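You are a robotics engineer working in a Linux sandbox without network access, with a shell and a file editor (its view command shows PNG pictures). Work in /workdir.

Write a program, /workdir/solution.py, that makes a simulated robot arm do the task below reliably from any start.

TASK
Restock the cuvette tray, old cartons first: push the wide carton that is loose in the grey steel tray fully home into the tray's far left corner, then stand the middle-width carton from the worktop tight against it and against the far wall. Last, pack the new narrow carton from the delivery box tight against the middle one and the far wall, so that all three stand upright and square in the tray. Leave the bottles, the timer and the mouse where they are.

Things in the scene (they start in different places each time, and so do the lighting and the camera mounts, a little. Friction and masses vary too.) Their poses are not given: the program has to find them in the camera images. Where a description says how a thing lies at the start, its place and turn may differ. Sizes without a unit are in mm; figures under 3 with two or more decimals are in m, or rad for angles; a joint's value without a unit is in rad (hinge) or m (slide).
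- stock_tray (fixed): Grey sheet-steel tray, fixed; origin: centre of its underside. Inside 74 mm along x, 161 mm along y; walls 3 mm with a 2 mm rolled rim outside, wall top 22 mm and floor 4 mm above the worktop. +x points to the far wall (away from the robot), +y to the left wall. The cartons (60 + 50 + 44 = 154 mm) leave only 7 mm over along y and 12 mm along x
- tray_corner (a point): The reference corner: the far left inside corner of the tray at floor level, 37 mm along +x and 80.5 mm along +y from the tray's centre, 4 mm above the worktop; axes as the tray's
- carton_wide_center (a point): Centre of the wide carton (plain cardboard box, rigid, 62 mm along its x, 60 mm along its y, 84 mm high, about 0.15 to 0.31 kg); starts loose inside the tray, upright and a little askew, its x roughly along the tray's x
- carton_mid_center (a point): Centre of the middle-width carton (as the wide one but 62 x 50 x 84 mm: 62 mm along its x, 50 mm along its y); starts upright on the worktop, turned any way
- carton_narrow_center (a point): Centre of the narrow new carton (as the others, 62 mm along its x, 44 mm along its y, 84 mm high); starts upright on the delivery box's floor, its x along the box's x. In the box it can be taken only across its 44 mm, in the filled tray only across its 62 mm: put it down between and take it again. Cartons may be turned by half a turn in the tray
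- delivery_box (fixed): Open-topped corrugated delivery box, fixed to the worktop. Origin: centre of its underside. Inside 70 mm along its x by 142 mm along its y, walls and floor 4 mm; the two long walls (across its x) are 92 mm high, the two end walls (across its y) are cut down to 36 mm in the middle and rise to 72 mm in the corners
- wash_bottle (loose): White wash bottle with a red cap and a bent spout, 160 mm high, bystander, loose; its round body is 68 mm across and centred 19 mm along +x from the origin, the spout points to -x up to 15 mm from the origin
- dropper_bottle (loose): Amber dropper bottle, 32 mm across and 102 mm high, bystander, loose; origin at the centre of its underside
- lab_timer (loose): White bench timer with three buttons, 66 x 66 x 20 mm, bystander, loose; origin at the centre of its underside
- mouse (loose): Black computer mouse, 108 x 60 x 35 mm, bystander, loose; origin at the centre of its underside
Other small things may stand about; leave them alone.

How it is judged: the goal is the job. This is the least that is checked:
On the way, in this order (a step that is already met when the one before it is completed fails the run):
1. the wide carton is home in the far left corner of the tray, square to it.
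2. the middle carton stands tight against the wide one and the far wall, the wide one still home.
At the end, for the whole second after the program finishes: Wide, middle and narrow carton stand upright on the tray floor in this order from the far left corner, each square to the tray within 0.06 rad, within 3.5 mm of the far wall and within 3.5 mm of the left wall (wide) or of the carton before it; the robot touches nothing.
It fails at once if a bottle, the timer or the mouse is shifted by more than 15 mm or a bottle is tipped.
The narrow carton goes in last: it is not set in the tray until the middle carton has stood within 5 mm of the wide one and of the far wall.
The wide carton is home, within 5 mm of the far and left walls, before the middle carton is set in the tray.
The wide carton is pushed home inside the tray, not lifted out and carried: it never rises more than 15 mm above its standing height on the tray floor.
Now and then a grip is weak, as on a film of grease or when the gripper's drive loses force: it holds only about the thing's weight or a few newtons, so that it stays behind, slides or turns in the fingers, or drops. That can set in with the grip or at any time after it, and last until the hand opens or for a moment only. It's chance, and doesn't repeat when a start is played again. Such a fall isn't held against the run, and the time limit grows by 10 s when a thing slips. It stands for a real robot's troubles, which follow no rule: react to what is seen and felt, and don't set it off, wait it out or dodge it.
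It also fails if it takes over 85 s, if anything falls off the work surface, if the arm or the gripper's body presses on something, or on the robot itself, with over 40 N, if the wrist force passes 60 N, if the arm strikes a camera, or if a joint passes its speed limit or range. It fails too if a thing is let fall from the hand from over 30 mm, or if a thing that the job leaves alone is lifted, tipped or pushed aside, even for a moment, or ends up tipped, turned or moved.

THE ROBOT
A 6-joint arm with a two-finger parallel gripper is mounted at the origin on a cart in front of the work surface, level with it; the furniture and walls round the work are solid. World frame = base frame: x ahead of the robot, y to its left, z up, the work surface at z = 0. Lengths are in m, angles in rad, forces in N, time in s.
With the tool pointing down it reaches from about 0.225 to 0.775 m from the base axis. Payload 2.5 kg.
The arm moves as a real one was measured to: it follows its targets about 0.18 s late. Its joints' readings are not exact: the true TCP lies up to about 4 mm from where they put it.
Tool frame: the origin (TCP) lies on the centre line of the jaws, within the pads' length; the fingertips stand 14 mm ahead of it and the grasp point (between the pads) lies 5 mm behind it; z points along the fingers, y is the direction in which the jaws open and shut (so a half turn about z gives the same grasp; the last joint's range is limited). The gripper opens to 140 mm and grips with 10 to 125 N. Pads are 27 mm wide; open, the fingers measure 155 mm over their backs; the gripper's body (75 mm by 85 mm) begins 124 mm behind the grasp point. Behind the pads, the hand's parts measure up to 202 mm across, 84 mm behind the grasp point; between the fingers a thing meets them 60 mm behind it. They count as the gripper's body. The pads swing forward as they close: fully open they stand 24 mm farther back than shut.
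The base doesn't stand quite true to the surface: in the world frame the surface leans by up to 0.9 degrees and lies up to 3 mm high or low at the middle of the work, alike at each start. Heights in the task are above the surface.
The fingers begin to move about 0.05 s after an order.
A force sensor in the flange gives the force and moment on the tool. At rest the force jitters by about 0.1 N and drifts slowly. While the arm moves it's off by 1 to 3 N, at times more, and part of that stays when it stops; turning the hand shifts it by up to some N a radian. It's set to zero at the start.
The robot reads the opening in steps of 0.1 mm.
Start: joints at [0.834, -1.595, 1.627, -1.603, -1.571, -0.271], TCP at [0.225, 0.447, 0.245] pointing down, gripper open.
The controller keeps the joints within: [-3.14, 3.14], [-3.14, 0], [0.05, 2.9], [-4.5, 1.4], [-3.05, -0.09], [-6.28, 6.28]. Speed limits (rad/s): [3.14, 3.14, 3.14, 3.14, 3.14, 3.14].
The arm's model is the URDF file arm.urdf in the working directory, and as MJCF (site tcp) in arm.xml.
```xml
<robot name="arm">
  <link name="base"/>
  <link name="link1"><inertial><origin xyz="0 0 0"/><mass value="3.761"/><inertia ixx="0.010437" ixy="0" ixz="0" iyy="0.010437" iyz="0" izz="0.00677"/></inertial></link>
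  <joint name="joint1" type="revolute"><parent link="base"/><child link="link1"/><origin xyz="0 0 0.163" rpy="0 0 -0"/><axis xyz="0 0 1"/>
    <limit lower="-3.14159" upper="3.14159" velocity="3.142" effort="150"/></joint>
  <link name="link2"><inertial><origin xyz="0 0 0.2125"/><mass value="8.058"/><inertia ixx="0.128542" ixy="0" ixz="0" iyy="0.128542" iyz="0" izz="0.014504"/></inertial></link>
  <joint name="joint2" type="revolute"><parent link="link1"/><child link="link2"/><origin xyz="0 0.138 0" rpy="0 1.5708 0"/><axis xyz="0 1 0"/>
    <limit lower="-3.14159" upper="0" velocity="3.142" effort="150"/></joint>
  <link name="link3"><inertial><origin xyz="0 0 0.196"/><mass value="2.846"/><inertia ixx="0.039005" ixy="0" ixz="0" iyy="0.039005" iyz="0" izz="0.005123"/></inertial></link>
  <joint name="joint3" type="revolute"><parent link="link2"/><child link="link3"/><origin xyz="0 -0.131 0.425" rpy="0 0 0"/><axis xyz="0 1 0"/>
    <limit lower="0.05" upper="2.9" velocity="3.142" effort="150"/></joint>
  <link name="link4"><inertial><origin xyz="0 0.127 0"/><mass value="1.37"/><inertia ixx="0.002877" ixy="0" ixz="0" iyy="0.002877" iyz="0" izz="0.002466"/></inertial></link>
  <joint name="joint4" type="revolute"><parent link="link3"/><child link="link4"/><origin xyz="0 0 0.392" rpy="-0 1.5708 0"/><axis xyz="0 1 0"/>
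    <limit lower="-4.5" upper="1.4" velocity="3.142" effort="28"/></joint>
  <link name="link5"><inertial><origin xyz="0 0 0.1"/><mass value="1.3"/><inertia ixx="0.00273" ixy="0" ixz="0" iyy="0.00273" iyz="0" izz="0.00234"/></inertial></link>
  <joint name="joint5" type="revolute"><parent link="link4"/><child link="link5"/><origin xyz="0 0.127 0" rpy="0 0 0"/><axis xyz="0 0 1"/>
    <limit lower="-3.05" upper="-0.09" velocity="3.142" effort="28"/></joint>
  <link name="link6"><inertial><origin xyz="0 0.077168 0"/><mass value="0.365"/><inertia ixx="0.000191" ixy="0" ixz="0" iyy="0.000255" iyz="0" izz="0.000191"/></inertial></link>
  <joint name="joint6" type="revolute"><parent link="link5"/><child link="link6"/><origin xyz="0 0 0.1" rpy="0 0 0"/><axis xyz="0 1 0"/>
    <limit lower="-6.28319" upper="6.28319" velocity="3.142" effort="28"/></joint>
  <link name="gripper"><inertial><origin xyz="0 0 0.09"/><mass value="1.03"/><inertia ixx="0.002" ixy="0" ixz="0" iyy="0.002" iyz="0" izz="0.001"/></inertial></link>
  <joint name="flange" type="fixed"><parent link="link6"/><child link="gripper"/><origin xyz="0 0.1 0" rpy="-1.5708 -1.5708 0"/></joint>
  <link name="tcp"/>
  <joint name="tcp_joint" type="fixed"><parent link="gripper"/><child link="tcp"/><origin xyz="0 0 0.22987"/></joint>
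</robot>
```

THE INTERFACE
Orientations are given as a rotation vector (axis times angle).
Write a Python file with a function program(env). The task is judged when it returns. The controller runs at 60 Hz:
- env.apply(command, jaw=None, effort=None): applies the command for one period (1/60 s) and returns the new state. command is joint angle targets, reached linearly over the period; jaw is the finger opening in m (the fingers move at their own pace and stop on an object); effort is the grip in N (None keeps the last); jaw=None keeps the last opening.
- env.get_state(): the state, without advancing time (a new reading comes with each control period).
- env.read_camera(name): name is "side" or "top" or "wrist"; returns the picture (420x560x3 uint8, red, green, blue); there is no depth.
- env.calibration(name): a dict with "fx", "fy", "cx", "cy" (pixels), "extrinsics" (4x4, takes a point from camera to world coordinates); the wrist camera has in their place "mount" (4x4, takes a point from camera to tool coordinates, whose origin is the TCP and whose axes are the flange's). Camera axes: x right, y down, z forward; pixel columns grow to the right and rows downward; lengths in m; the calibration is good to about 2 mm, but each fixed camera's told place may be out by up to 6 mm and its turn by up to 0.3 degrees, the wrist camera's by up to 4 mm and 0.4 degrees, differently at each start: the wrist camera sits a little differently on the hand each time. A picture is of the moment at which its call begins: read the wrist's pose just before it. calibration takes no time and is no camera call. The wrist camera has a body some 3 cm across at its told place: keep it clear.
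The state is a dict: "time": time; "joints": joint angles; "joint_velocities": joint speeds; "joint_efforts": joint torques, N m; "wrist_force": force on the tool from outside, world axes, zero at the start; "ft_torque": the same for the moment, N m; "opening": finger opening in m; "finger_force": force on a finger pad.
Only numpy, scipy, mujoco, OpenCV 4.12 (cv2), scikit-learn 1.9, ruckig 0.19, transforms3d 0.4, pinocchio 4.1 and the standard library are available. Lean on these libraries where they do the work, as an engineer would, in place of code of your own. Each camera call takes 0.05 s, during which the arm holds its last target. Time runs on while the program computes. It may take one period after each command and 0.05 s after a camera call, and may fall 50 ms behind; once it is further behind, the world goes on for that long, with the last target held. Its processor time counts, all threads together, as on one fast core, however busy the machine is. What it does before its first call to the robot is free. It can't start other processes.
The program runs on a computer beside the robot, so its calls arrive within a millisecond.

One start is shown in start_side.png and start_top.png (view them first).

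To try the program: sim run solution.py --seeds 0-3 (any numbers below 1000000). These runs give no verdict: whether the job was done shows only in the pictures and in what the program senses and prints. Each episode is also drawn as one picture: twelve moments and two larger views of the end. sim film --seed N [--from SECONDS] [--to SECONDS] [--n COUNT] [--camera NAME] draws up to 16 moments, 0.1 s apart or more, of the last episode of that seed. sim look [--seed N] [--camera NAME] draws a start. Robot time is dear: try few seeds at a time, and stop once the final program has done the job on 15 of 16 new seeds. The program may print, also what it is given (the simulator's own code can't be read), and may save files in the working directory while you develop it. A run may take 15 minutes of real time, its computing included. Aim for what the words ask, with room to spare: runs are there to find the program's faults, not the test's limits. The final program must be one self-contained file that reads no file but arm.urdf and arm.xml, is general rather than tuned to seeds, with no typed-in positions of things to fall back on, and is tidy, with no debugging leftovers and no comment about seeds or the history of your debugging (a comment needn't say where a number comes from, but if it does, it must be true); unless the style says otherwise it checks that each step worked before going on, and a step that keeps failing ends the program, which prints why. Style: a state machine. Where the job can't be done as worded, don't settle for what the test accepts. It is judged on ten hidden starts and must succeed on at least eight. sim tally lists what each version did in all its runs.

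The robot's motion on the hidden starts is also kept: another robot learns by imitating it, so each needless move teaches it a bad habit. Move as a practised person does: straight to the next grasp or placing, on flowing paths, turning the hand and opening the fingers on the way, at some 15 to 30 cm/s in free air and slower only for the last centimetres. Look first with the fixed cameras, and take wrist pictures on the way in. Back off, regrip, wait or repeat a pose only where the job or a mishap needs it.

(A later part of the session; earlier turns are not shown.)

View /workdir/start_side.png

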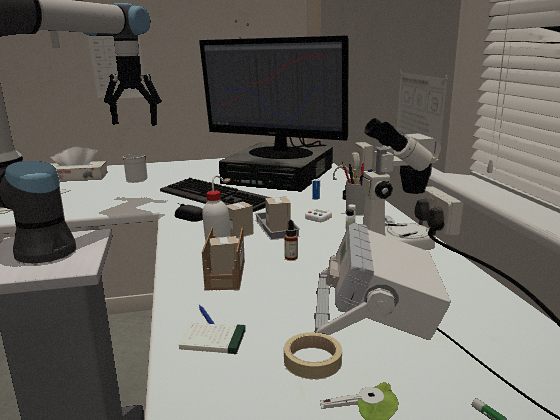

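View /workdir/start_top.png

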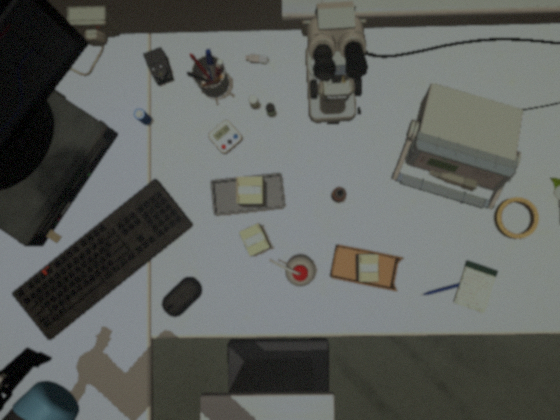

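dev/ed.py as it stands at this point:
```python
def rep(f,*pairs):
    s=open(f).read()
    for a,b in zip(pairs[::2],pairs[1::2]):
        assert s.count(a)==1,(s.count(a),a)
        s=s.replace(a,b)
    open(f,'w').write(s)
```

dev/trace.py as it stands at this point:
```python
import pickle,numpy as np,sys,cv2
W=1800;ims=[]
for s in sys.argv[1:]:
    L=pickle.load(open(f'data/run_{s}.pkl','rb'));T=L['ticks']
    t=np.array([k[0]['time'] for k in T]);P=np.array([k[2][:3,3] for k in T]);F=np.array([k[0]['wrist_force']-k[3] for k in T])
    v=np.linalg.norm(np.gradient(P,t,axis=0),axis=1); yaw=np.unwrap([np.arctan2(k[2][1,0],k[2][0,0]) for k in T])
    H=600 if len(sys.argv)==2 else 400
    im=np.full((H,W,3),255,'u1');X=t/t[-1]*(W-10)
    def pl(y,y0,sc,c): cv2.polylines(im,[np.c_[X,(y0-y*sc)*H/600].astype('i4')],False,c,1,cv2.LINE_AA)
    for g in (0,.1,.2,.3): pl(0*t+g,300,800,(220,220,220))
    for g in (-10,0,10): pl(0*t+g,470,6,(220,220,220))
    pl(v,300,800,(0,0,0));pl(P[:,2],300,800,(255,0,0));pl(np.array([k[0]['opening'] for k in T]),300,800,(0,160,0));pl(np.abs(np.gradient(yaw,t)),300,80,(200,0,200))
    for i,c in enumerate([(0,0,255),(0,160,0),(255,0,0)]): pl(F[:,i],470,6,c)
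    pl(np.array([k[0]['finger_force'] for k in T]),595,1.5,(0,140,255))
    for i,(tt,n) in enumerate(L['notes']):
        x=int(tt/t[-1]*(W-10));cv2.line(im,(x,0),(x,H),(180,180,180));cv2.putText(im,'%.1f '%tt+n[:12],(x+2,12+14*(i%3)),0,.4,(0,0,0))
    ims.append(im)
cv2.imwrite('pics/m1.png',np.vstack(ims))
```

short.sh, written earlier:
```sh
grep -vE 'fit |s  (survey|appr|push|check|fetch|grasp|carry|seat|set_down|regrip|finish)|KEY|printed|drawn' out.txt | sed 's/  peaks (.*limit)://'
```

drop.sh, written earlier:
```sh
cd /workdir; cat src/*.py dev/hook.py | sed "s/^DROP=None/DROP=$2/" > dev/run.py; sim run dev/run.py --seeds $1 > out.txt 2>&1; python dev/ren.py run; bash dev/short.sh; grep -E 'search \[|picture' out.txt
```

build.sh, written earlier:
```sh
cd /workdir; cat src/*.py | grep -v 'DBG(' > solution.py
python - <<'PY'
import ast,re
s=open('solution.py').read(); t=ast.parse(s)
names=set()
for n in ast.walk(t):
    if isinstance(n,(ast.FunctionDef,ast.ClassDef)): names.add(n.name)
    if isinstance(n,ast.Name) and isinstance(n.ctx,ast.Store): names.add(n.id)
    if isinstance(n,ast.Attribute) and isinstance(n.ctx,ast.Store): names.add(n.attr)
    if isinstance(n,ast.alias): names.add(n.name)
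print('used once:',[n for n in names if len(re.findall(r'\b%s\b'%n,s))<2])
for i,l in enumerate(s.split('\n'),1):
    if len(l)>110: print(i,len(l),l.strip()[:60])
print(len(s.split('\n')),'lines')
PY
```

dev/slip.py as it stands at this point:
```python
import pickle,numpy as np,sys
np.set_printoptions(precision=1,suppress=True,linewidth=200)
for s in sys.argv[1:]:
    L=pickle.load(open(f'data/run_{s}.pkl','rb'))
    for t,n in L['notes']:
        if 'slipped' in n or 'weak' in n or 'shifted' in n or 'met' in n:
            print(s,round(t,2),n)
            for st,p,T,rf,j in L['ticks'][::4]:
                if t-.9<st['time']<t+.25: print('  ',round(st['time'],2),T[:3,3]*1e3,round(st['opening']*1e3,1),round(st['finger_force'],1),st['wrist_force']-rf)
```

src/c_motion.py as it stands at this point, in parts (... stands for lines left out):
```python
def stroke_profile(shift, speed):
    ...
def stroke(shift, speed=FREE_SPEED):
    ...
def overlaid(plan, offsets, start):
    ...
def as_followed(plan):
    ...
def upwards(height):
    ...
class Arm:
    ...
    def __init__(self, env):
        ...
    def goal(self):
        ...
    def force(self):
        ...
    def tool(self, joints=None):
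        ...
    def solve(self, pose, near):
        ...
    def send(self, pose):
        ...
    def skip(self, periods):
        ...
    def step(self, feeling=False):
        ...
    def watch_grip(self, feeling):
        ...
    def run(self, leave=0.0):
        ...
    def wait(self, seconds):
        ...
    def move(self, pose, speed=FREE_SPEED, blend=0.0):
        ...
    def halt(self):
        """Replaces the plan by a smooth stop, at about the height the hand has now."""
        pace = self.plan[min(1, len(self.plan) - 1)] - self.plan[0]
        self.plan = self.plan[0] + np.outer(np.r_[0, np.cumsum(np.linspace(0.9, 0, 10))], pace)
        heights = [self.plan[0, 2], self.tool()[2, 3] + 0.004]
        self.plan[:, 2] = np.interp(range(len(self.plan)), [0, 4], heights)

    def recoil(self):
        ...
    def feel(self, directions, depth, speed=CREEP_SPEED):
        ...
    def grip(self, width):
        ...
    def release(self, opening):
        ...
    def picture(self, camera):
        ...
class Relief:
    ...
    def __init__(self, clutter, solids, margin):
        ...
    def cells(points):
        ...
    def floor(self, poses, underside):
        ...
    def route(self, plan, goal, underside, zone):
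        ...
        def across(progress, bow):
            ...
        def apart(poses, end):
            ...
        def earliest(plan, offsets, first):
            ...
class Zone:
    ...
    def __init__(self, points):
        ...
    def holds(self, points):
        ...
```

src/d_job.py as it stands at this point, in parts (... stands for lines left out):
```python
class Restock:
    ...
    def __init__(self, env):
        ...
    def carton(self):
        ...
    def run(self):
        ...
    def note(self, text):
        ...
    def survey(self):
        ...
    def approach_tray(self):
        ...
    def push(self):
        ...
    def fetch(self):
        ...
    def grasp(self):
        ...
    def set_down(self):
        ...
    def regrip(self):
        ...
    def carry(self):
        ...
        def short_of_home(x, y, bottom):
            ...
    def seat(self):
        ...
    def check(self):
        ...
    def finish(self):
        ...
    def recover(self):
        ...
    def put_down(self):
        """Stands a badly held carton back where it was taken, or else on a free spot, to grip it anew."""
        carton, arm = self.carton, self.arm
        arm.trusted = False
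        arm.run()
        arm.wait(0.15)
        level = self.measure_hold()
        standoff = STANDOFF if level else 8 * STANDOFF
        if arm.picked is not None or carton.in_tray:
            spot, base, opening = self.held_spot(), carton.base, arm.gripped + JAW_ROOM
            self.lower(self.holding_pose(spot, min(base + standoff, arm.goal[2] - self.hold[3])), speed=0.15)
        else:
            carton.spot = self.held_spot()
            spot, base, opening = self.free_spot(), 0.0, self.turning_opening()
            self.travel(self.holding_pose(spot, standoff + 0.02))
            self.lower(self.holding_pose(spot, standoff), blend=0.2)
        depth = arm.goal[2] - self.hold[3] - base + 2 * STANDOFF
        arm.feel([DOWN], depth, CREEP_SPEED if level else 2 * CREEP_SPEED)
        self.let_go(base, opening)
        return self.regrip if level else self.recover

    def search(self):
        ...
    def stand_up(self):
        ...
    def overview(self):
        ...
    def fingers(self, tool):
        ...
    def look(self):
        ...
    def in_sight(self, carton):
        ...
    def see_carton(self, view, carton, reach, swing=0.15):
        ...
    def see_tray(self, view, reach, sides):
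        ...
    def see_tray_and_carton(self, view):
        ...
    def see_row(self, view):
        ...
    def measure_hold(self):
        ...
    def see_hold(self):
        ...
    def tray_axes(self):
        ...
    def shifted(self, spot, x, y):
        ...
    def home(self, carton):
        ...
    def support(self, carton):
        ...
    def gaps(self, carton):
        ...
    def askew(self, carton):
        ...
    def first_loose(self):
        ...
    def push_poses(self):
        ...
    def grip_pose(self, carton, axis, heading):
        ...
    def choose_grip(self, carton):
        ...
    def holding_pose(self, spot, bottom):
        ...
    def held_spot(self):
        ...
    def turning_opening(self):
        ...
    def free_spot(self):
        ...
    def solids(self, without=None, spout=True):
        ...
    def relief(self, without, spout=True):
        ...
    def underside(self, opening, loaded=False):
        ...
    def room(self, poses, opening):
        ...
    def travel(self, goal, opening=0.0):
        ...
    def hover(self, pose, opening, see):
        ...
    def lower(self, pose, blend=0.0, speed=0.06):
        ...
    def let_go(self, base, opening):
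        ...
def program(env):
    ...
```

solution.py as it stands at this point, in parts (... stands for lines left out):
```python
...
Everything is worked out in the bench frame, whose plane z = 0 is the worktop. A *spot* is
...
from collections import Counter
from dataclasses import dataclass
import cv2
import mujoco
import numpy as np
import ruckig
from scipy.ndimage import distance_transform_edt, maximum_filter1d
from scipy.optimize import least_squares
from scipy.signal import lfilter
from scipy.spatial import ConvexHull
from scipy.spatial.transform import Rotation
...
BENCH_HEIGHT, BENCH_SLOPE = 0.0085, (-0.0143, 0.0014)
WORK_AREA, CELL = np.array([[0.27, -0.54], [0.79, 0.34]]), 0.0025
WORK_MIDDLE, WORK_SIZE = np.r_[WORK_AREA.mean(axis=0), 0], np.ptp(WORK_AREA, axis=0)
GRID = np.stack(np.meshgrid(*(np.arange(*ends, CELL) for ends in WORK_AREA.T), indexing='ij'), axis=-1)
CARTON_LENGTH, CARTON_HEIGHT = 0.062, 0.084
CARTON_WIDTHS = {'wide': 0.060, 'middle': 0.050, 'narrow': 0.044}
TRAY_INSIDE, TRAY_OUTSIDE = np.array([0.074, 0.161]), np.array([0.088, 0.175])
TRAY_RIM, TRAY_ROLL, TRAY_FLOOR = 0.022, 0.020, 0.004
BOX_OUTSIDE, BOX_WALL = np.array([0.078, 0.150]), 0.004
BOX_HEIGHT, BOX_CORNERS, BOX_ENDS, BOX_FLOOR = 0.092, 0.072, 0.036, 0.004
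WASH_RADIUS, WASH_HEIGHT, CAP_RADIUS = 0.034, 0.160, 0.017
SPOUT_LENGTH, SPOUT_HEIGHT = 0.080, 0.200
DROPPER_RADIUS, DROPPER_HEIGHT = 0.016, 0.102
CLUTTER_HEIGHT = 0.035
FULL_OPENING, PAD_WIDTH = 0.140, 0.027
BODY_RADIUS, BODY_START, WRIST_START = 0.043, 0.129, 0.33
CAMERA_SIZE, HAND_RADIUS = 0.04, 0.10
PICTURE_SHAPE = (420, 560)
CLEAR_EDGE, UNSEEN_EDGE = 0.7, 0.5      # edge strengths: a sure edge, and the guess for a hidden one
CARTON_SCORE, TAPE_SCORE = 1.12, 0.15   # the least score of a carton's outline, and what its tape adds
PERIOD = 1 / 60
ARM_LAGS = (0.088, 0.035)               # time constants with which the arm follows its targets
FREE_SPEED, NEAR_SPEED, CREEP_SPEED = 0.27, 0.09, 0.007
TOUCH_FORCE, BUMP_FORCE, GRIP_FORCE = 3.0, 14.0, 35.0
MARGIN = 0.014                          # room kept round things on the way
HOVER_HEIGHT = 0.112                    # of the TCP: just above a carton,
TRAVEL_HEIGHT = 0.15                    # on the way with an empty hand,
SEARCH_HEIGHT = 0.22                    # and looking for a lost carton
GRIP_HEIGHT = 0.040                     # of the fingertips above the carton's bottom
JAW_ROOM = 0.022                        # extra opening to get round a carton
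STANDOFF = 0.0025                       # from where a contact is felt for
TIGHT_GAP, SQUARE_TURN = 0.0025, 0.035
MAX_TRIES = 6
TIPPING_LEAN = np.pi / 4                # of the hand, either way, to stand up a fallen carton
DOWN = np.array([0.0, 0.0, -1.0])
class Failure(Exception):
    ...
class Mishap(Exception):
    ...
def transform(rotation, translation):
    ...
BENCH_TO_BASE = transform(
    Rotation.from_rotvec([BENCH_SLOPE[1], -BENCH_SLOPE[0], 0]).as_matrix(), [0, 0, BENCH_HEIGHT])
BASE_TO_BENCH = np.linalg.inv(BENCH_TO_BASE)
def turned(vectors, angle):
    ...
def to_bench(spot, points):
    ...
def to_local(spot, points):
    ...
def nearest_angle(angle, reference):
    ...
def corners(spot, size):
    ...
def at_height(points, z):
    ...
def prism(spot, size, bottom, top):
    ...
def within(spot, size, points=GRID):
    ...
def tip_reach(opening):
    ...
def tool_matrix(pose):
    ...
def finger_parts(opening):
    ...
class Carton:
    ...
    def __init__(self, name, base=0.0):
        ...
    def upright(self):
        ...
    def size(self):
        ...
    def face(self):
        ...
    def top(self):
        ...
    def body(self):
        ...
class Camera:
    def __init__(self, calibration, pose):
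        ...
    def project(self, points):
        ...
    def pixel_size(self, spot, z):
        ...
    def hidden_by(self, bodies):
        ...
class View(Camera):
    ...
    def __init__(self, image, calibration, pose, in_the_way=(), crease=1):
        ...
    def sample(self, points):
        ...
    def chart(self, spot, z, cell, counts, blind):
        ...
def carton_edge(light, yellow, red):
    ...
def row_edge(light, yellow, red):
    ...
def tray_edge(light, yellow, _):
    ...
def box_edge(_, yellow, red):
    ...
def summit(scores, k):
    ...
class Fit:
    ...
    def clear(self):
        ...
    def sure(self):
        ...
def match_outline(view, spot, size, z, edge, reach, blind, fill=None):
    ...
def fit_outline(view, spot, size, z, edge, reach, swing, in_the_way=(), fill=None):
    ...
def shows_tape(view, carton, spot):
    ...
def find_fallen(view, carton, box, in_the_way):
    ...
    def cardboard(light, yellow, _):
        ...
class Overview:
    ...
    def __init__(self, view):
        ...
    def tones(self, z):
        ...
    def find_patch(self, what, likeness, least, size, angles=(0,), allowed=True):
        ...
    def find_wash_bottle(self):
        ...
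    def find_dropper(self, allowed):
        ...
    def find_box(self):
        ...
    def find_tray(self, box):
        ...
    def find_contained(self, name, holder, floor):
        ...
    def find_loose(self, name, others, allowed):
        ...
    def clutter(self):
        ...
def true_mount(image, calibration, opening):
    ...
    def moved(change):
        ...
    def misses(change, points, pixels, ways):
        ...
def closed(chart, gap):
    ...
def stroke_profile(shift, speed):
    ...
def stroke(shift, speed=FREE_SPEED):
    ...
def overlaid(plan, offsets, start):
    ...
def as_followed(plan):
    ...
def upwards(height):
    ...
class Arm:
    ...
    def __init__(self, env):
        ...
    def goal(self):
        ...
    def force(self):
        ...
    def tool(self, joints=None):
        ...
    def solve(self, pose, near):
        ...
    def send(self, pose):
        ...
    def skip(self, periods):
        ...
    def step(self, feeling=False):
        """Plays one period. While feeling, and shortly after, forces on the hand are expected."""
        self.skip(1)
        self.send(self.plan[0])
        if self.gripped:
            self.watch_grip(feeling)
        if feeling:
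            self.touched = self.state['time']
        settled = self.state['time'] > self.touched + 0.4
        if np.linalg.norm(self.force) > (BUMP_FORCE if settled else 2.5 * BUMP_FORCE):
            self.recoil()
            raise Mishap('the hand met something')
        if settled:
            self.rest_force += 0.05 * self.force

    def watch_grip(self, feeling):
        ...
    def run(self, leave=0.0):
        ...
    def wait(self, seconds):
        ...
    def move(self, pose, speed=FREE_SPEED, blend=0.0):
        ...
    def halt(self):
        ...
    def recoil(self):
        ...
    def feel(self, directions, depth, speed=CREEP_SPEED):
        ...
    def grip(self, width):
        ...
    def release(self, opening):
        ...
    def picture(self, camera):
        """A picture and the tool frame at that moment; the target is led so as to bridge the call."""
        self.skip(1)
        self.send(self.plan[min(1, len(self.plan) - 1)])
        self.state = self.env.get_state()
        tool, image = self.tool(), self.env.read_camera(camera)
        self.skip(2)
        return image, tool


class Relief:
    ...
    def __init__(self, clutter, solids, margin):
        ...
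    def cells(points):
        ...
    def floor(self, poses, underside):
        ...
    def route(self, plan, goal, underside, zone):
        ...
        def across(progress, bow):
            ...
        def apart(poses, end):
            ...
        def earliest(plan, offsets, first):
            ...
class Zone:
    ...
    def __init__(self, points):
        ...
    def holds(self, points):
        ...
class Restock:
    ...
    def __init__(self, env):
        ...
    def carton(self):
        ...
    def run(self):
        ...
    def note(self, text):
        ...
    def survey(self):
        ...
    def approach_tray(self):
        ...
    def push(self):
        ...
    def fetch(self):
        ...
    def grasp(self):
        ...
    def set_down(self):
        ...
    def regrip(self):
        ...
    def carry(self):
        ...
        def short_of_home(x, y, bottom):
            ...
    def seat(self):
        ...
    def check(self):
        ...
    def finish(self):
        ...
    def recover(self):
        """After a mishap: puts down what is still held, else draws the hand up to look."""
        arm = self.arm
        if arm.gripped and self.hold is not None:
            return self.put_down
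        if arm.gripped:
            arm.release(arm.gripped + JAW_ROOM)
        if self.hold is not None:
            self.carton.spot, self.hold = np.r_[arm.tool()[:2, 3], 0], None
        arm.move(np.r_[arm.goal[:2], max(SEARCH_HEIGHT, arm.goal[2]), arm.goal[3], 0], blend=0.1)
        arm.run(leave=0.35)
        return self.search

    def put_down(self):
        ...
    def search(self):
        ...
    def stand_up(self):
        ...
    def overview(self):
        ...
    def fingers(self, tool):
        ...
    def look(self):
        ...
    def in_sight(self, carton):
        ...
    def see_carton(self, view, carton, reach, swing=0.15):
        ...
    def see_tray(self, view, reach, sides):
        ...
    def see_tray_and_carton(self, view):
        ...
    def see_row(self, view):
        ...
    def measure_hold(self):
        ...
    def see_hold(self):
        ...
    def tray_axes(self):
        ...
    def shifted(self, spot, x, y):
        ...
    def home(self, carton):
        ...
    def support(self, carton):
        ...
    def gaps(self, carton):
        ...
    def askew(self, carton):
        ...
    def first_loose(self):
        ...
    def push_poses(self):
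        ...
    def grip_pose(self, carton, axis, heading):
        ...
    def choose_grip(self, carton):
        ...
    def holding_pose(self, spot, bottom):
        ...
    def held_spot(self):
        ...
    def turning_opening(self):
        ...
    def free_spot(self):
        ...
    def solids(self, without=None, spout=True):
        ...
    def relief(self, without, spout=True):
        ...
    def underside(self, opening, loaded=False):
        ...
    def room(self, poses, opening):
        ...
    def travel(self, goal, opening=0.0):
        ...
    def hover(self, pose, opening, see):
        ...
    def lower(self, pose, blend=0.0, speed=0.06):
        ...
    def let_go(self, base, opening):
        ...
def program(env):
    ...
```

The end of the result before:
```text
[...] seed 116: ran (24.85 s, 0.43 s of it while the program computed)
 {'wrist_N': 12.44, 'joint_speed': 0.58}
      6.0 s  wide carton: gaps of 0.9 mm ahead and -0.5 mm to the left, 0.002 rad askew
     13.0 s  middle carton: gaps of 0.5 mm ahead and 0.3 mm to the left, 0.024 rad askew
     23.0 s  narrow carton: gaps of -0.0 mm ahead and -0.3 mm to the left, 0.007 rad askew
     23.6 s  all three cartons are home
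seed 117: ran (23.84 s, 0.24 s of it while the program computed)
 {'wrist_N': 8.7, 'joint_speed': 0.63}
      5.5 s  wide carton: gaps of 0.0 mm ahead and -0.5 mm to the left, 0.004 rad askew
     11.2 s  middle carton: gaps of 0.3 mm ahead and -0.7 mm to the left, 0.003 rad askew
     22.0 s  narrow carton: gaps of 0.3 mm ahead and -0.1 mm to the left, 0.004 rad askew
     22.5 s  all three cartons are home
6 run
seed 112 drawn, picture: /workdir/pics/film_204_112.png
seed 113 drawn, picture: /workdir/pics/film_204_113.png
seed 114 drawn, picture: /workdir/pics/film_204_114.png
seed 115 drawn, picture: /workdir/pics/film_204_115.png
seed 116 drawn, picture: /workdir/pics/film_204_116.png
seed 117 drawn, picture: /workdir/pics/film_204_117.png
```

```bash
cd /workdir && sim run solution.py --seeds 118-123 > out.txt 2>&1; cp out.txt final_3.txt; bash dev/short.sh; grep drawn out.txt
python - <<'EOF'
import re,cv2,numpy as np
fs=[m for f in ('final_1.txt','final_2.txt','final_3.txt') for m in re.findall(r'seed (\d+) drawn, picture: (\S+)',open(f).read())]
t=[]
for s,f in fs:
    im=cv2.imread(f)[675:1125,100:550].copy(); cv2.putText(im,s,(5,440),0,.9,(0,0,255),2); t.append(im)
cv2.imwrite('pics/ends.png',np.vstack([np.hstack(t[i:i+4]) for i in range(0,16,4)]))
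EOF
```

View /workdir/pics/ends.png

```text
seed 118: ran (25.89 s, 0.39 s of it while the program computed)
 {'wrist_N': 9.26, 'joint_speed': 0.6}
      6.2 s  wide carton: gaps of -0.0 mm ahead and -0.8 mm to the left, 0.009 rad askew
     12.6 s  middle carton: gaps of -0.0 mm ahead and -0.5 mm to the left, 0.001 rad askew
     24.0 s  narrow carton: gaps of -0.0 mm ahead and -0.2 mm to the left, 0.003 rad askew
     24.6 s  all three cartons are home
seed 119: ran (26.39 s, 0.41 s of it while the program computed)
 {'wrist_N': 14.64, 'joint_speed': 0.54}
      6.7 s  wide carton: gaps of 0.3 mm ahead and -0.9 mm to the left, 0.007 rad askew
     13.5 s  middle carton: gaps of -0.0 mm ahead and 0.3 mm to the left, 0.009 rad askew
     24.5 s  narrow carton: gaps of -0.0 mm ahead and -0.0 mm to the left, 0.008 rad askew
     25.1 s  all three cartons are home
seed 120: ran (30.57 s, 1.75 s of it while the program computed)
 {'wrist_N': 43.78, 'joint_speed': 0.64}
      6.3 s  wide carton: gaps of 1.1 mm ahead and -0.7 mm to the left, 0.002 rad askew
     12.6 s  middle carton: gaps of 0.7 mm ahead and 0.5 mm to the left, 0.009 rad askew
     16.0 s  the grip is weak
     16.0 s  recover
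     16.0 s  put_down
     16.1 s  the carton slipped out of the fingers
     16.1 s  recover
     16.4 s  the hand met something
     16.4 s  recover
     16.9 s  search
     28.7 s  narrow carton: gaps of 0.5 mm ahead and -0.6 mm to the left, 0.000 rad askew
     29.3 s  all three cartons are home
seed 121: ran (25.47 s, 0.37 s of it while the program computed)
 {'wrist_N': 15.44, 'joint_speed': 0.55}
      6.5 s  wide carton: gaps of 0.4 mm ahead and -0.6 mm to the left, 0.005 rad askew
     12.8 s  middle carton: gaps of -0.0 mm ahead and -0.0 mm to the left, 0.011 rad askew
     23.6 s  narrow carton: gaps of 0.0 mm ahead and 0.1 mm to the left, 0.007 rad askew
     24.2 s  all three cartons are home
seed 122: ran (24.47 s, 0.38 s of it while the program computed)
 {'wrist_N': 9.87, 'joint_speed': 0.54}
      6.2 s  wide carton: gaps of 1.1 mm ahead and -0.4 mm to the left, 0.004 rad askew
     12.1 s  middle carton: gaps of 0.7 mm ahead and -0.3 mm to the left, 0.012 rad askew
     22.6 s  narrow carton: gaps of 1.0 mm ahead and -0.1 mm to the left, 0.003 rad askew
     23.2 s  all three cartons are home
seed 123: ran (26.25 s, 0.42 s of it while the program computed)
 {'wrist_N': 13.92, 'joint_speed': 0.54}
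      6.6 s  wide carton: gaps of -0.0 mm ahead and -0.9 mm to the left, 0.008 rad askew
     13.8 s  middle carton: gaps of 0.1 mm ahead and -0.6 mm to the left, 0.005 rad askew
     24.4 s  narrow carton: gaps of 0.0 mm ahead and -0.0 mm to the left, 0.000 rad askew
     24.9 s  all three cartons are home
6 run
seed 118 drawn, picture: /workdir/pics/film_210_118.png
seed 119 drawn, picture: /workdir/pics/film_210_119.png
seed 120 drawn, picture: /workdir/pics/film_210_120.png
seed 121 drawn, picture: /workdir/pics/film_210_121.png
seed 122 drawn, picture: /workdir/pics/film_210_122.png
seed 123 drawn, picture: /workdir/pics/film_210_123.png
```

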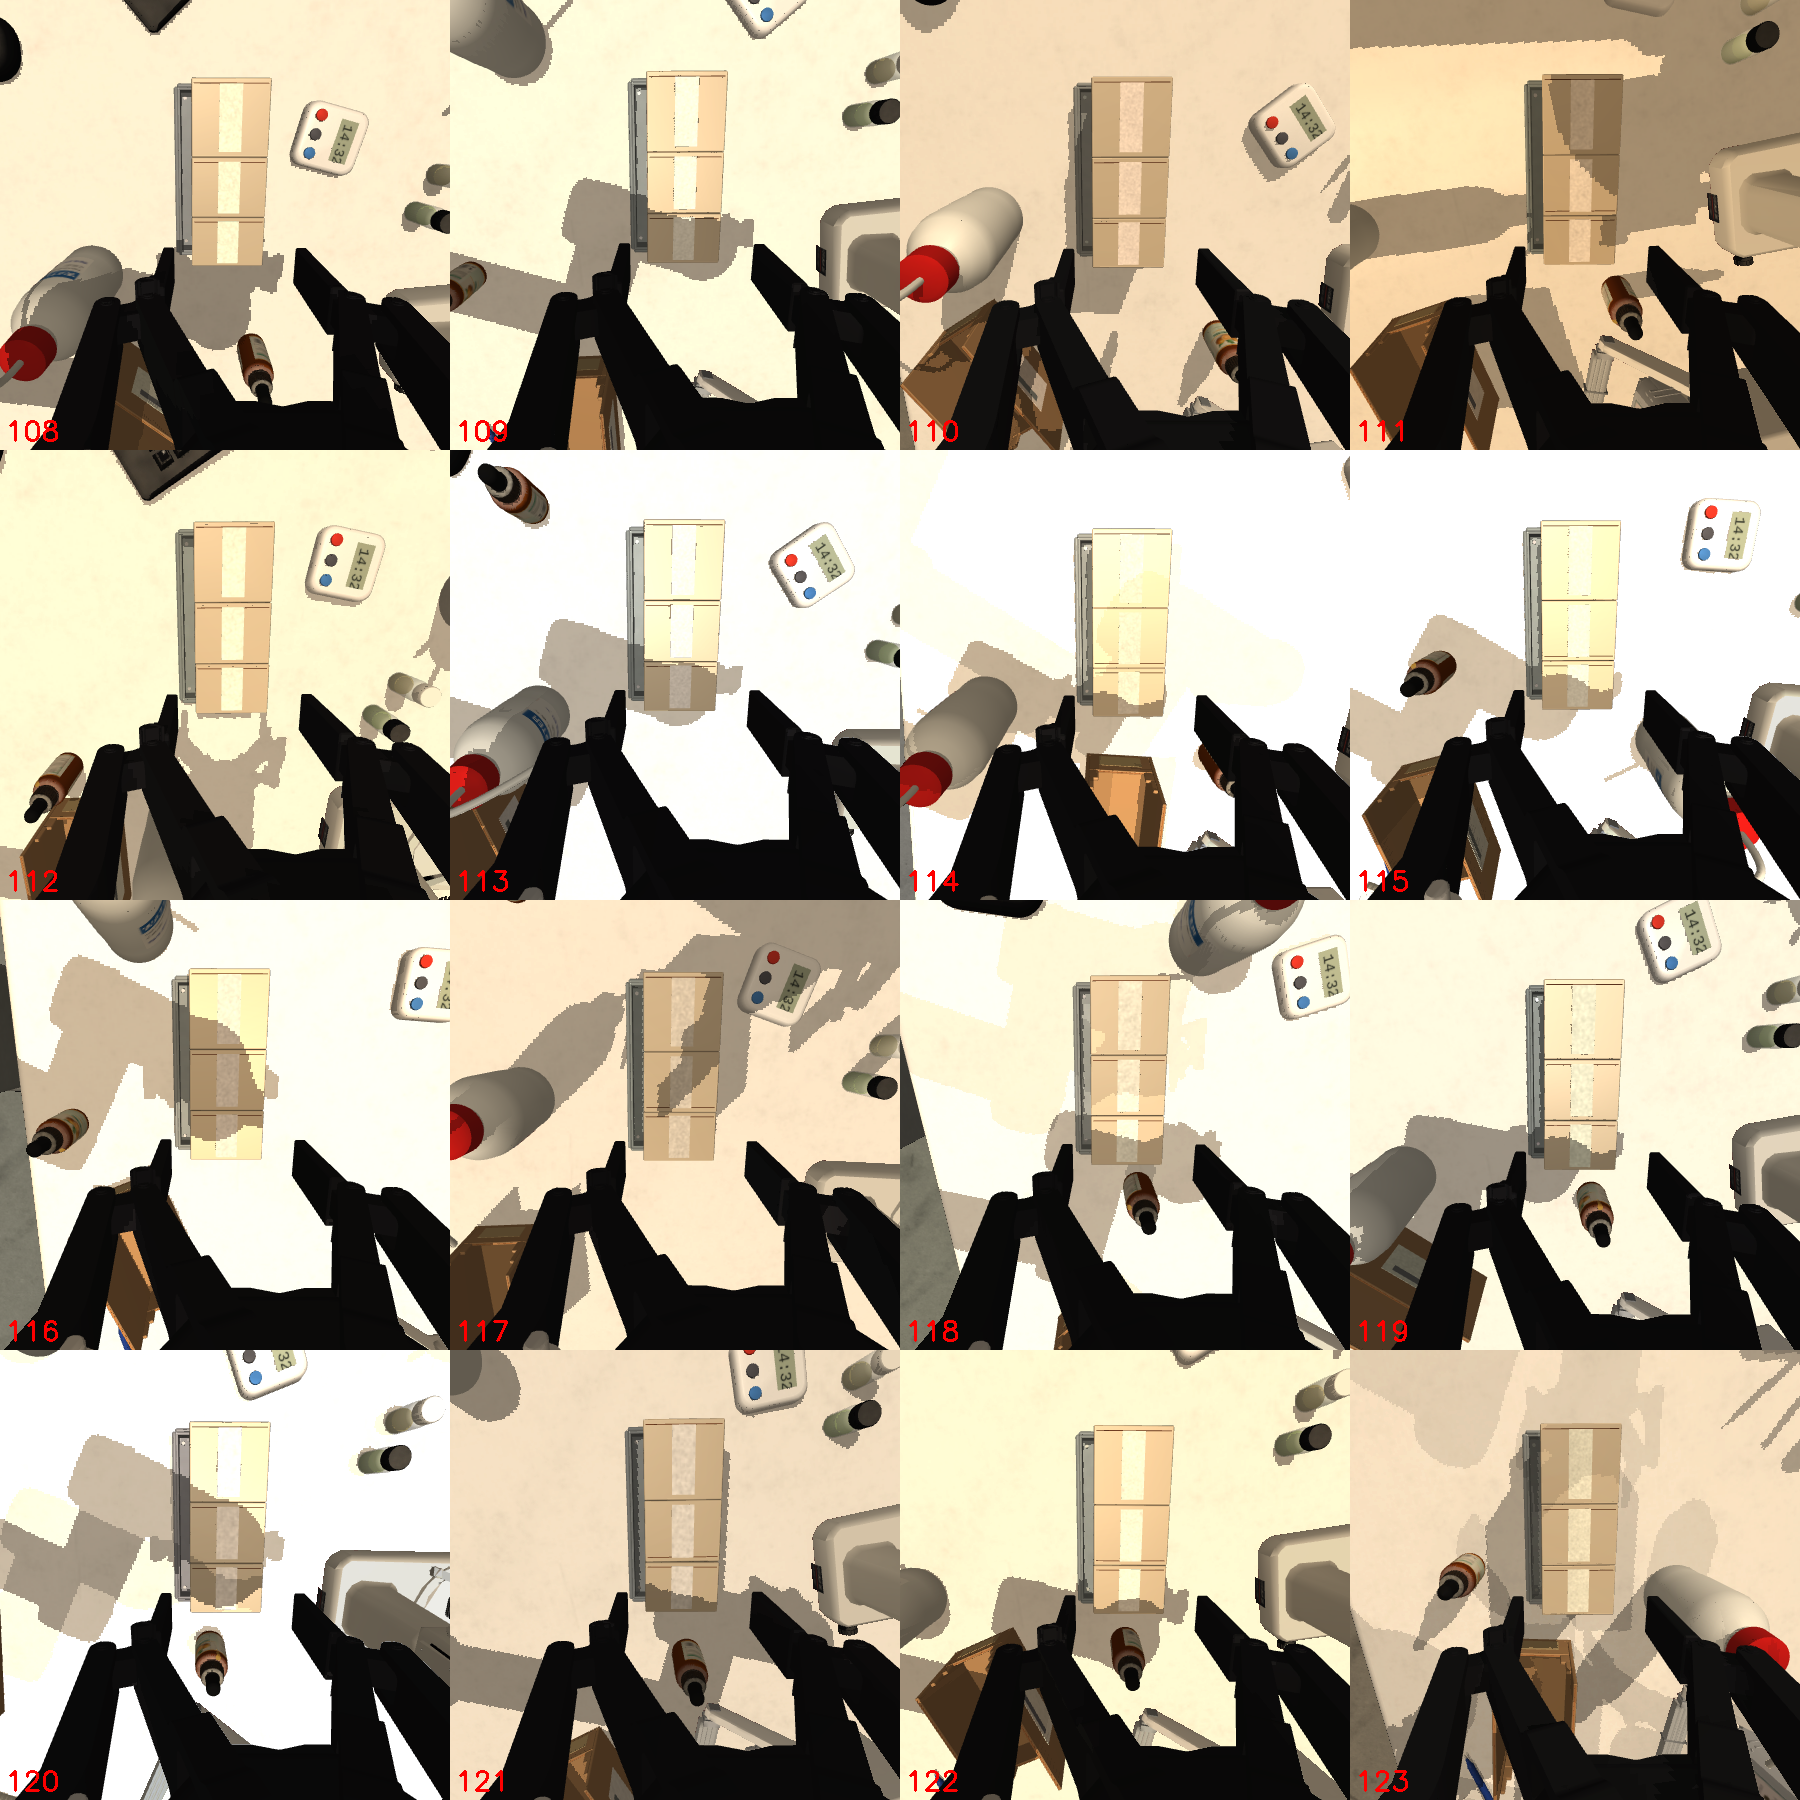

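```bash
cd /workdir && sed -n '/seed 120: /,/seed 121: /p' out.txt | sed -n 15,30p; sim film --seed 120 --from 15.5 --to 17.0 --n 16 --camera wrist;  sim film --seed 120 --from 15.7 --to 16.8 --n 12 --camera side
```

```text
     12.6 s  fetch
     14.3 s  grasp
     15.3 s  set_down
     16.0 s  the grip is weak
     16.0 s  recover
     16.0 s  put_down
     16.1 s  the carton slipped out of the fingers
     16.1 s  recover
     16.4 s  the hand met something
     16.4 s  recover
     16.9 s  search
     17.7 s  fetch
     19.8 s  grasp
     20.9 s  set_down
     23.5 s  regrip
     24.7 s  grasp
picture: /workdir/pics/part_5_120.png
picture: /workdir/pics/part_6_120.png
```

View /workdir/pics/part_5_120.png

View /workdir/pics/part_6_120.png

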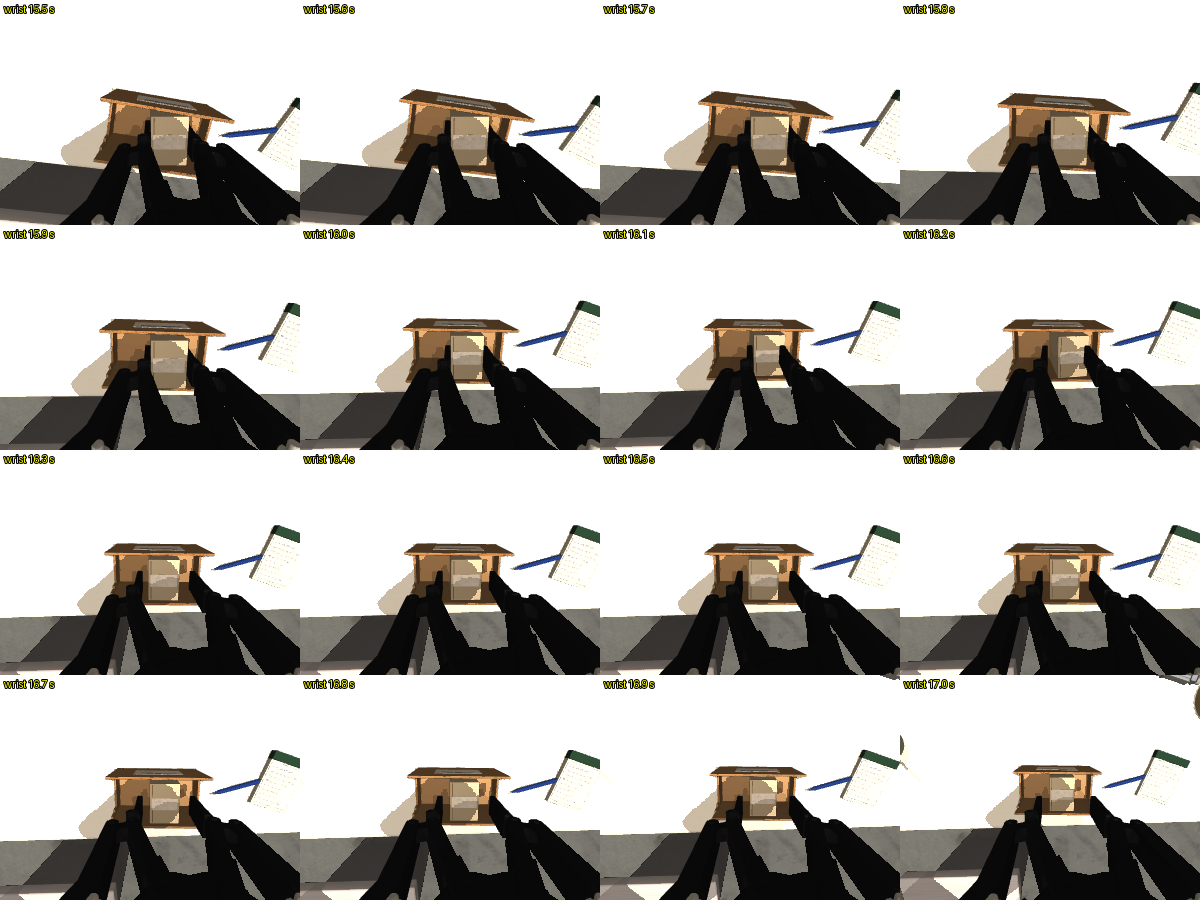

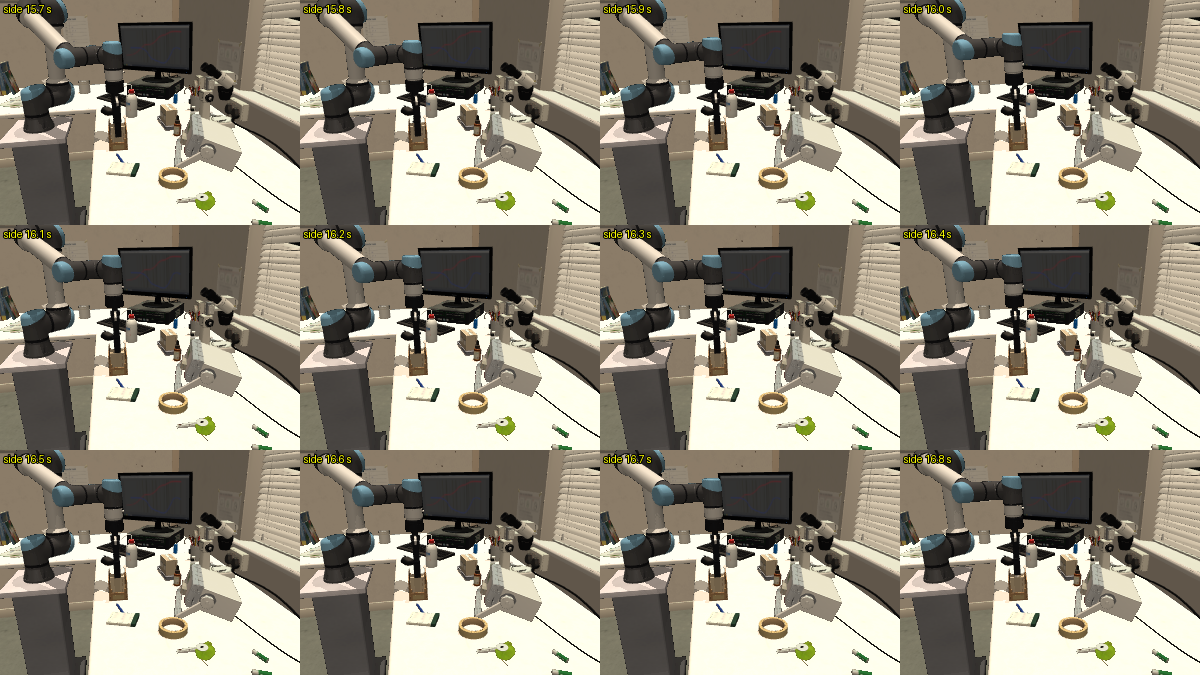

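```bash
cd /workdir && python - <<'EOF'
import pickle,numpy as np
exec(open('solution.py').read())
for v in (.05,.12,.27):
    for f in (0,.6,.7,.8):
        up=np.arange(40)*v*PERIOD; z=as_followed(up[:,None])[39,0]; stop=z+max(.004,f*(up[-1]-z))
        p=as_followed(np.r_[up,np.interp(range(1,30),[0,4],[up[-1],stop])][:,None])[:,0]
        print(v,f,'rise %.1f  sink back %.1f'%((p.max()-z)*1e3,(p.max()-p[-1])*1e3))
for s in (203,226,252,34):
    L=pickle.load(open(f'data/run_{s}.pkl','rb')); t=[t for t,n in L['notes'] if 'weak' in n][0]
    k=[i for i,x in enumerate(L['ticks']) if x[0]['time']<=t][-1]; Z=np.array([x[2][2,3] for x in L['ticks'][k:k+20]]); print(s,'lag %.1f rise %.1f'%((L['ticks'][k][1][2]-Z[0])*1e3,(Z.max()-Z[0])*1e3))
EOF
```

```text
0.05 0 rise 4.0  sink back 0.0
0.05 0.6 rise 4.0  sink back 0.0
0.05 0.7 rise 4.0  sink back 0.0
0.05 0.8 rise 4.3  sink back 0.0
0.12 0 rise 4.7  sink back 0.7
0.12 0.6 rise 7.7  sink back 0.0
0.12 0.7 rise 9.0  sink back 0.0
0.12 0.8 rise 10.3  sink back 0.0
0.27 0 rise 8.8  sink back 4.8
0.27 0.6 rise 17.4  sink back 0.0
0.27 0.7 rise 20.3  sink back 0.0
0.27 0.8 rise 23.1  sink back 0.0
203 lag 24.0 rise 10.7
226 lag 12.1 rise 5.6
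252 lag 9.5 rise 4.7
34 lag 10.1 rise 4.7
```

```bash
cd /workdir && python - <<'EOF'
import sys; sys.path.insert(0,'dev')
from ed import rep
rep('src/c_motion.py',
"""        \"\"\"Replaces the plan by a smooth stop, at about the height the hand has now.\"\"\"
""","""        \"\"\"Replaces the plan by a smooth stop. The hand sinks no farther, nor swings back if rising.\"\"\"
""",
"""        heights = [self.plan[0, 2], self.tool()[2, 3] + 0.004]
        self.plan[:, 2] = np.interp(range(len(self.plan)), [0, 4], heights)
""","""        target, height = self.plan[0, 2], self.tool()[2, 3]
        stop = height + max(0.65 * (target - height), 0.004)
        self.plan[:, 2] = np.interp(range(len(self.plan)), [0, 4], [target, stop])
""")
rep('src/d_job.py',"standoff = STANDOFF if level else 8 * STANDOFF","standoff = STANDOFF if level else CARTON_HEIGHT - GRIP_HEIGHT    # as far as it can have slid")
EOF
bash dev/drop.sh 39,40 "('set_down',0,0.62,.2)" | grep -v 'search \['; python dev/trace.py 39 40
```

View /workdir/pics/m1.png

```text
seed 39: ran (35.47 s, 1.85 s of it while the program computed)
 {'wrist_N': 15.36, 'joint_speed': 0.54}
      5.6 s  wide carton: gaps of 0.0 mm ahead and -0.4 mm to the left, 0.000 rad askew
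      8.7 s  the grip is weak
      8.7 s  recover
      8.7 s  put_down
     14.4 s  middle carton: gaps of 0.1 mm ahead and -0.3 mm to the left, 0.000 rad askew
     17.8 s  the carton slipped out of the fingers
     17.8 s  recover
     18.3 s  search
     30.1 s  narrow carton: gaps of 0.3 mm ahead and -0.0 mm to the left, 0.004 rad askew
     30.6 s  all three cartons are home
seed 40: ran (33.53 s, 1.83 s of it while the program computed)
 {'wrist_N': 16.19, 'joint_speed': 0.54}
      5.5 s  wide carton: gaps of -0.0 mm ahead and -0.9 mm to the left, 0.004 rad askew
     12.4 s  middle carton: gaps of 0.2 mm ahead and 0.3 mm to the left, 0.003 rad askew
     16.0 s  the carton slipped out of the fingers
     16.0 s  recover
     16.5 s  search
     28.4 s  narrow carton: gaps of 0.2 mm ahead and -0.1 mm to the left, 0.008 rad askew
     28.9 s  all three cartons are home
2 run
seed 39 drawn, picture: /workdir/pics/film_212_39.png
seed 40 drawn, picture: /workdir/pics/film_212_40.png
```

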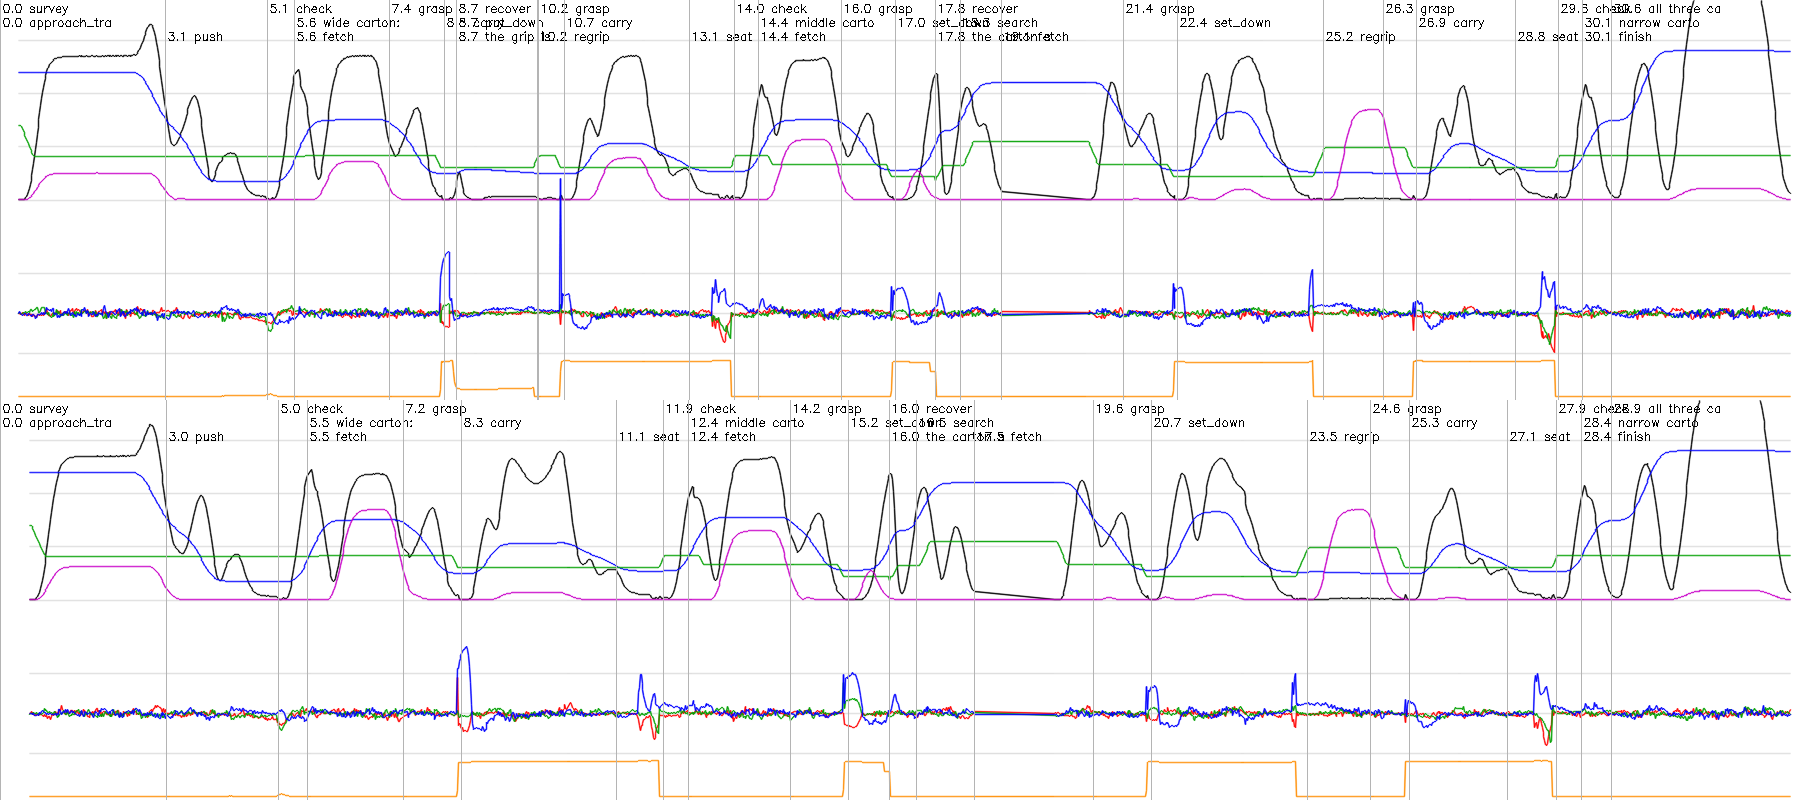

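```bash
cd /workdir && python - <<'EOF'
import pickle,numpy as np,glob,re
np.set_printoptions(precision=1,suppress=True,linewidth=200)
out=[]
for f in glob.glob('data/run_*.pkl'):
    s=int(re.findall(r'\d+',f)[0])
    if s<12: continue
    L=pickle.load(open(f,'rb')); N=L['notes']; T=np.array([x[0]['time'] for x in L['ticks']]); F=np.array([np.linalg.norm(x[0]['wrist_force']-x[3]) for x in L['ticks']])
    for i,(t,n) in enumerate(N[:-1]):
        if n=='grasp':
            m=np.where((T>t)&(T<=N[i+1][0]))[0]
            if len(m): k=m[F[m].argmax()]; out.append((round(F[k]),s,N[i-2][1],F[k-2:k+4],np.array([x[0]['opening'] for x in L['ticks'][k-2:k+3]])*1e3))
for o in sorted(out,key=lambda o:-o[0])[:10]: print(*o)
EOF
```

```text
34 39 put_down [ 0.9  1.1 33.9  1.4  3.3  5. ] [69.2 65.1 61.4 61.2 61.2]
33 38 put_down [ 1.1  1.1 32.8  1.5  1.2  2.8] [69.1 65.  61.4 61.2 61.2]
30 226 put_down [ 0.6  0.9 30.5  0.4  1.6  0.9] [69.1 65.  61.4 61.2 61.2]
28 252 put_down [ 0.4  0.5 28.4  0.3  1.3  1.4] [57.2 53.1 49.4 49.2 49.2]
28 203 put_down [ 1.9  1.5 28.1  2.7  2.7  3.8] [69.1 65.  61.3 61.2 61.2]
27 34 put_down [ 0.5  0.8 26.8  1.6  1.   1.2] [69.1 65.  61.3 61.2 61.2]
26 29 put_down [ 0.3  0.7 26.   1.1  0.4  1.3] [69.2 65.1 61.4 61.2 61.2]
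24 34 put_down [ 0.3  0.1 24.1  1.3  0.5  0.7] [51.2 47.  43.4 43.2 43.2]
17 203 wide carton: gaps of 0.0 mm ahead and -0.0 mm to the left, 0.002 rad askew [ 0.3  0.2 16.9  4.9 10.2  9. ] [70.  65.9 61.7 61.2 61.2]
17 30 wide carton: gaps of 0.2 mm ahead and -0.2 mm to the left, 0.019 rad askew [14.9 16.1 16.6 17.3 17.9 17.9] [61.3 61.3 61.3 61.3 61.3]
```

```bash
cd /workdir && python - <<'EOF'
import sys; sys.path.insert(0,'dev')
from ed import rep
rep('src/c_motion.py',
"""        self.skip(1)
        self.send(self.plan[0])
        if self.gripped:
""","""        opening = self.state['opening']
        self.skip(1)
        self.send(self.plan[0])
        if self.gripped:
""",
"""        if np.linalg.norm(self.force) > (BUMP_FORCE if settled else 2.5 * BUMP_FORCE):
""","""        shutting = feeling and self.state['opening'] < opening - 0.001      # the pads' impact is no bump
        if not shutting and np.linalg.norm(self.force) > (BUMP_FORCE if settled else 2.5 * BUMP_FORCE):
""")
rep('src/d_job.py',
"""        if arm.gripped:
            arm.release(arm.gripped + JAW_ROOM)
""","""        if arm.jaw < arm.state['opening'] - 0.002:
            arm.release(min(arm.state['opening'] + JAW_ROOM, FULL_OPENING))
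""")
EOF
bash dev/build.sh; md5sum solution.py; grep -nE "DBG|seed|TODO|debug" solution.py; sim run solution.py --seeds 124-129 > out.txt 2>&1; cp out.txt final_1.txt; bash dev/short.sh
```

```text
used once: ['max_jerk', 'current_position', 'max_acceleration', 'max_velocity', 'program', 'numpy', 'target_position']
1364 lines
f7318f9052923c654528cc0a9cf14929  solution.py
seed 124: ran (26.22 s, 0.32 s of it while the program computed)
 {'wrist_N': 10.21, 'joint_speed': 0.54}
      6.1 s  wide carton: gaps of 0.6 mm ahead and -0.7 mm to the left, 0.000 rad askew
     13.0 s  middle carton: gaps of 0.6 mm ahead and -0.1 mm to the left, 0.009 rad askew
     24.4 s  narrow carton: gaps of 0.2 mm ahead and -0.2 mm to the left, 0.005 rad askew
     24.9 s  all three cartons are home
seed 125: ran (25.04 s, 0.68 s of it while the program computed)
 {'wrist_N': 10.11, 'joint_speed': 0.66}
      6.0 s  wide carton: gaps of 0.0 mm ahead and -0.5 mm to the left, 0.002 rad askew
     12.6 s  middle carton: gaps of 0.1 mm ahead and -0.3 mm to the left, 0.003 rad askew
     23.2 s  narrow carton: gaps of 0.0 mm ahead and -0.0 mm to the left, 0.001 rad askew
     23.7 s  all three cartons are home
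seed 126: ran (25.29 s, 0.39 s of it while the program computed)
 {'wrist_N': 15.52, 'joint_speed': 0.65}
      5.8 s  wide carton: gaps of 0.6 mm ahead and -1.3 mm to the left, 0.006 rad askew
     12.8 s  middle carton: gaps of 0.6 mm ahead and 0.0 mm to the left, 0.001 rad askew
     23.4 s  narrow carton: gaps of 0.2 mm ahead and -0.1 mm to the left, 0.006 rad askew
     24.0 s  all three cartons are home
seed 127: ran (26.74 s, 0.36 s of it while the program computed)
 {'wrist_N': 9.67, 'joint_speed': 0.54}
      6.3 s  wide carton: gaps of 1.3 mm ahead and -0.4 mm to the left, 0.002 rad askew
     13.6 s  middle carton: gaps of 0.5 mm ahead and 0.3 mm to the left, 0.004 rad askew
     24.9 s  narrow carton: gaps of 0.2 mm ahead and -0.3 mm to the left, 0.002 rad askew
     25.4 s  all three cartons are home
seed 128: ran (27.24 s, 0.49 s of it while the program computed)
 {'wrist_N': 11.94, 'joint_speed': 0.54}
      5.8 s  wide carton: gaps of -0.0 mm ahead and -0.3 mm to the left, 0.004 rad askew
     11.6 s  middle carton: gaps of 0.0 mm ahead and -0.3 mm to the left, 0.003 rad askew
     14.9 s  the grip is weak
     14.9 s  recover
     14.9 s  put_down
     25.4 s  narrow carton: gaps of 0.0 mm ahead and -0.1 mm to the left, 0.004 rad askew
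     25.9 s  all three cartons are home
seed 129: ran (29.44 s, 1.74 s of it while the program computed)
 {'wrist_N': 13.74, 'joint_speed': 0.54}
      5.9 s  wide carton: gaps of 0.0 mm ahead and -0.1 mm to the left, 0.002 rad askew
     12.0 s  middle carton: gaps of 0.0 mm ahead and -0.7 mm to the left, 0.003 rad askew
     15.3 s  the grip is weak
     15.3 s  recover
     15.3 s  put_down
     15.4 s  the carton slipped out of the fingers
     15.4 s  recover
     15.9 s  search
     27.6 s  narrow carton: gaps of 0.0 mm ahead and -0.0 mm to the left, 0.001 rad askew
     28.1 s  all three cartons are home
6 run
```

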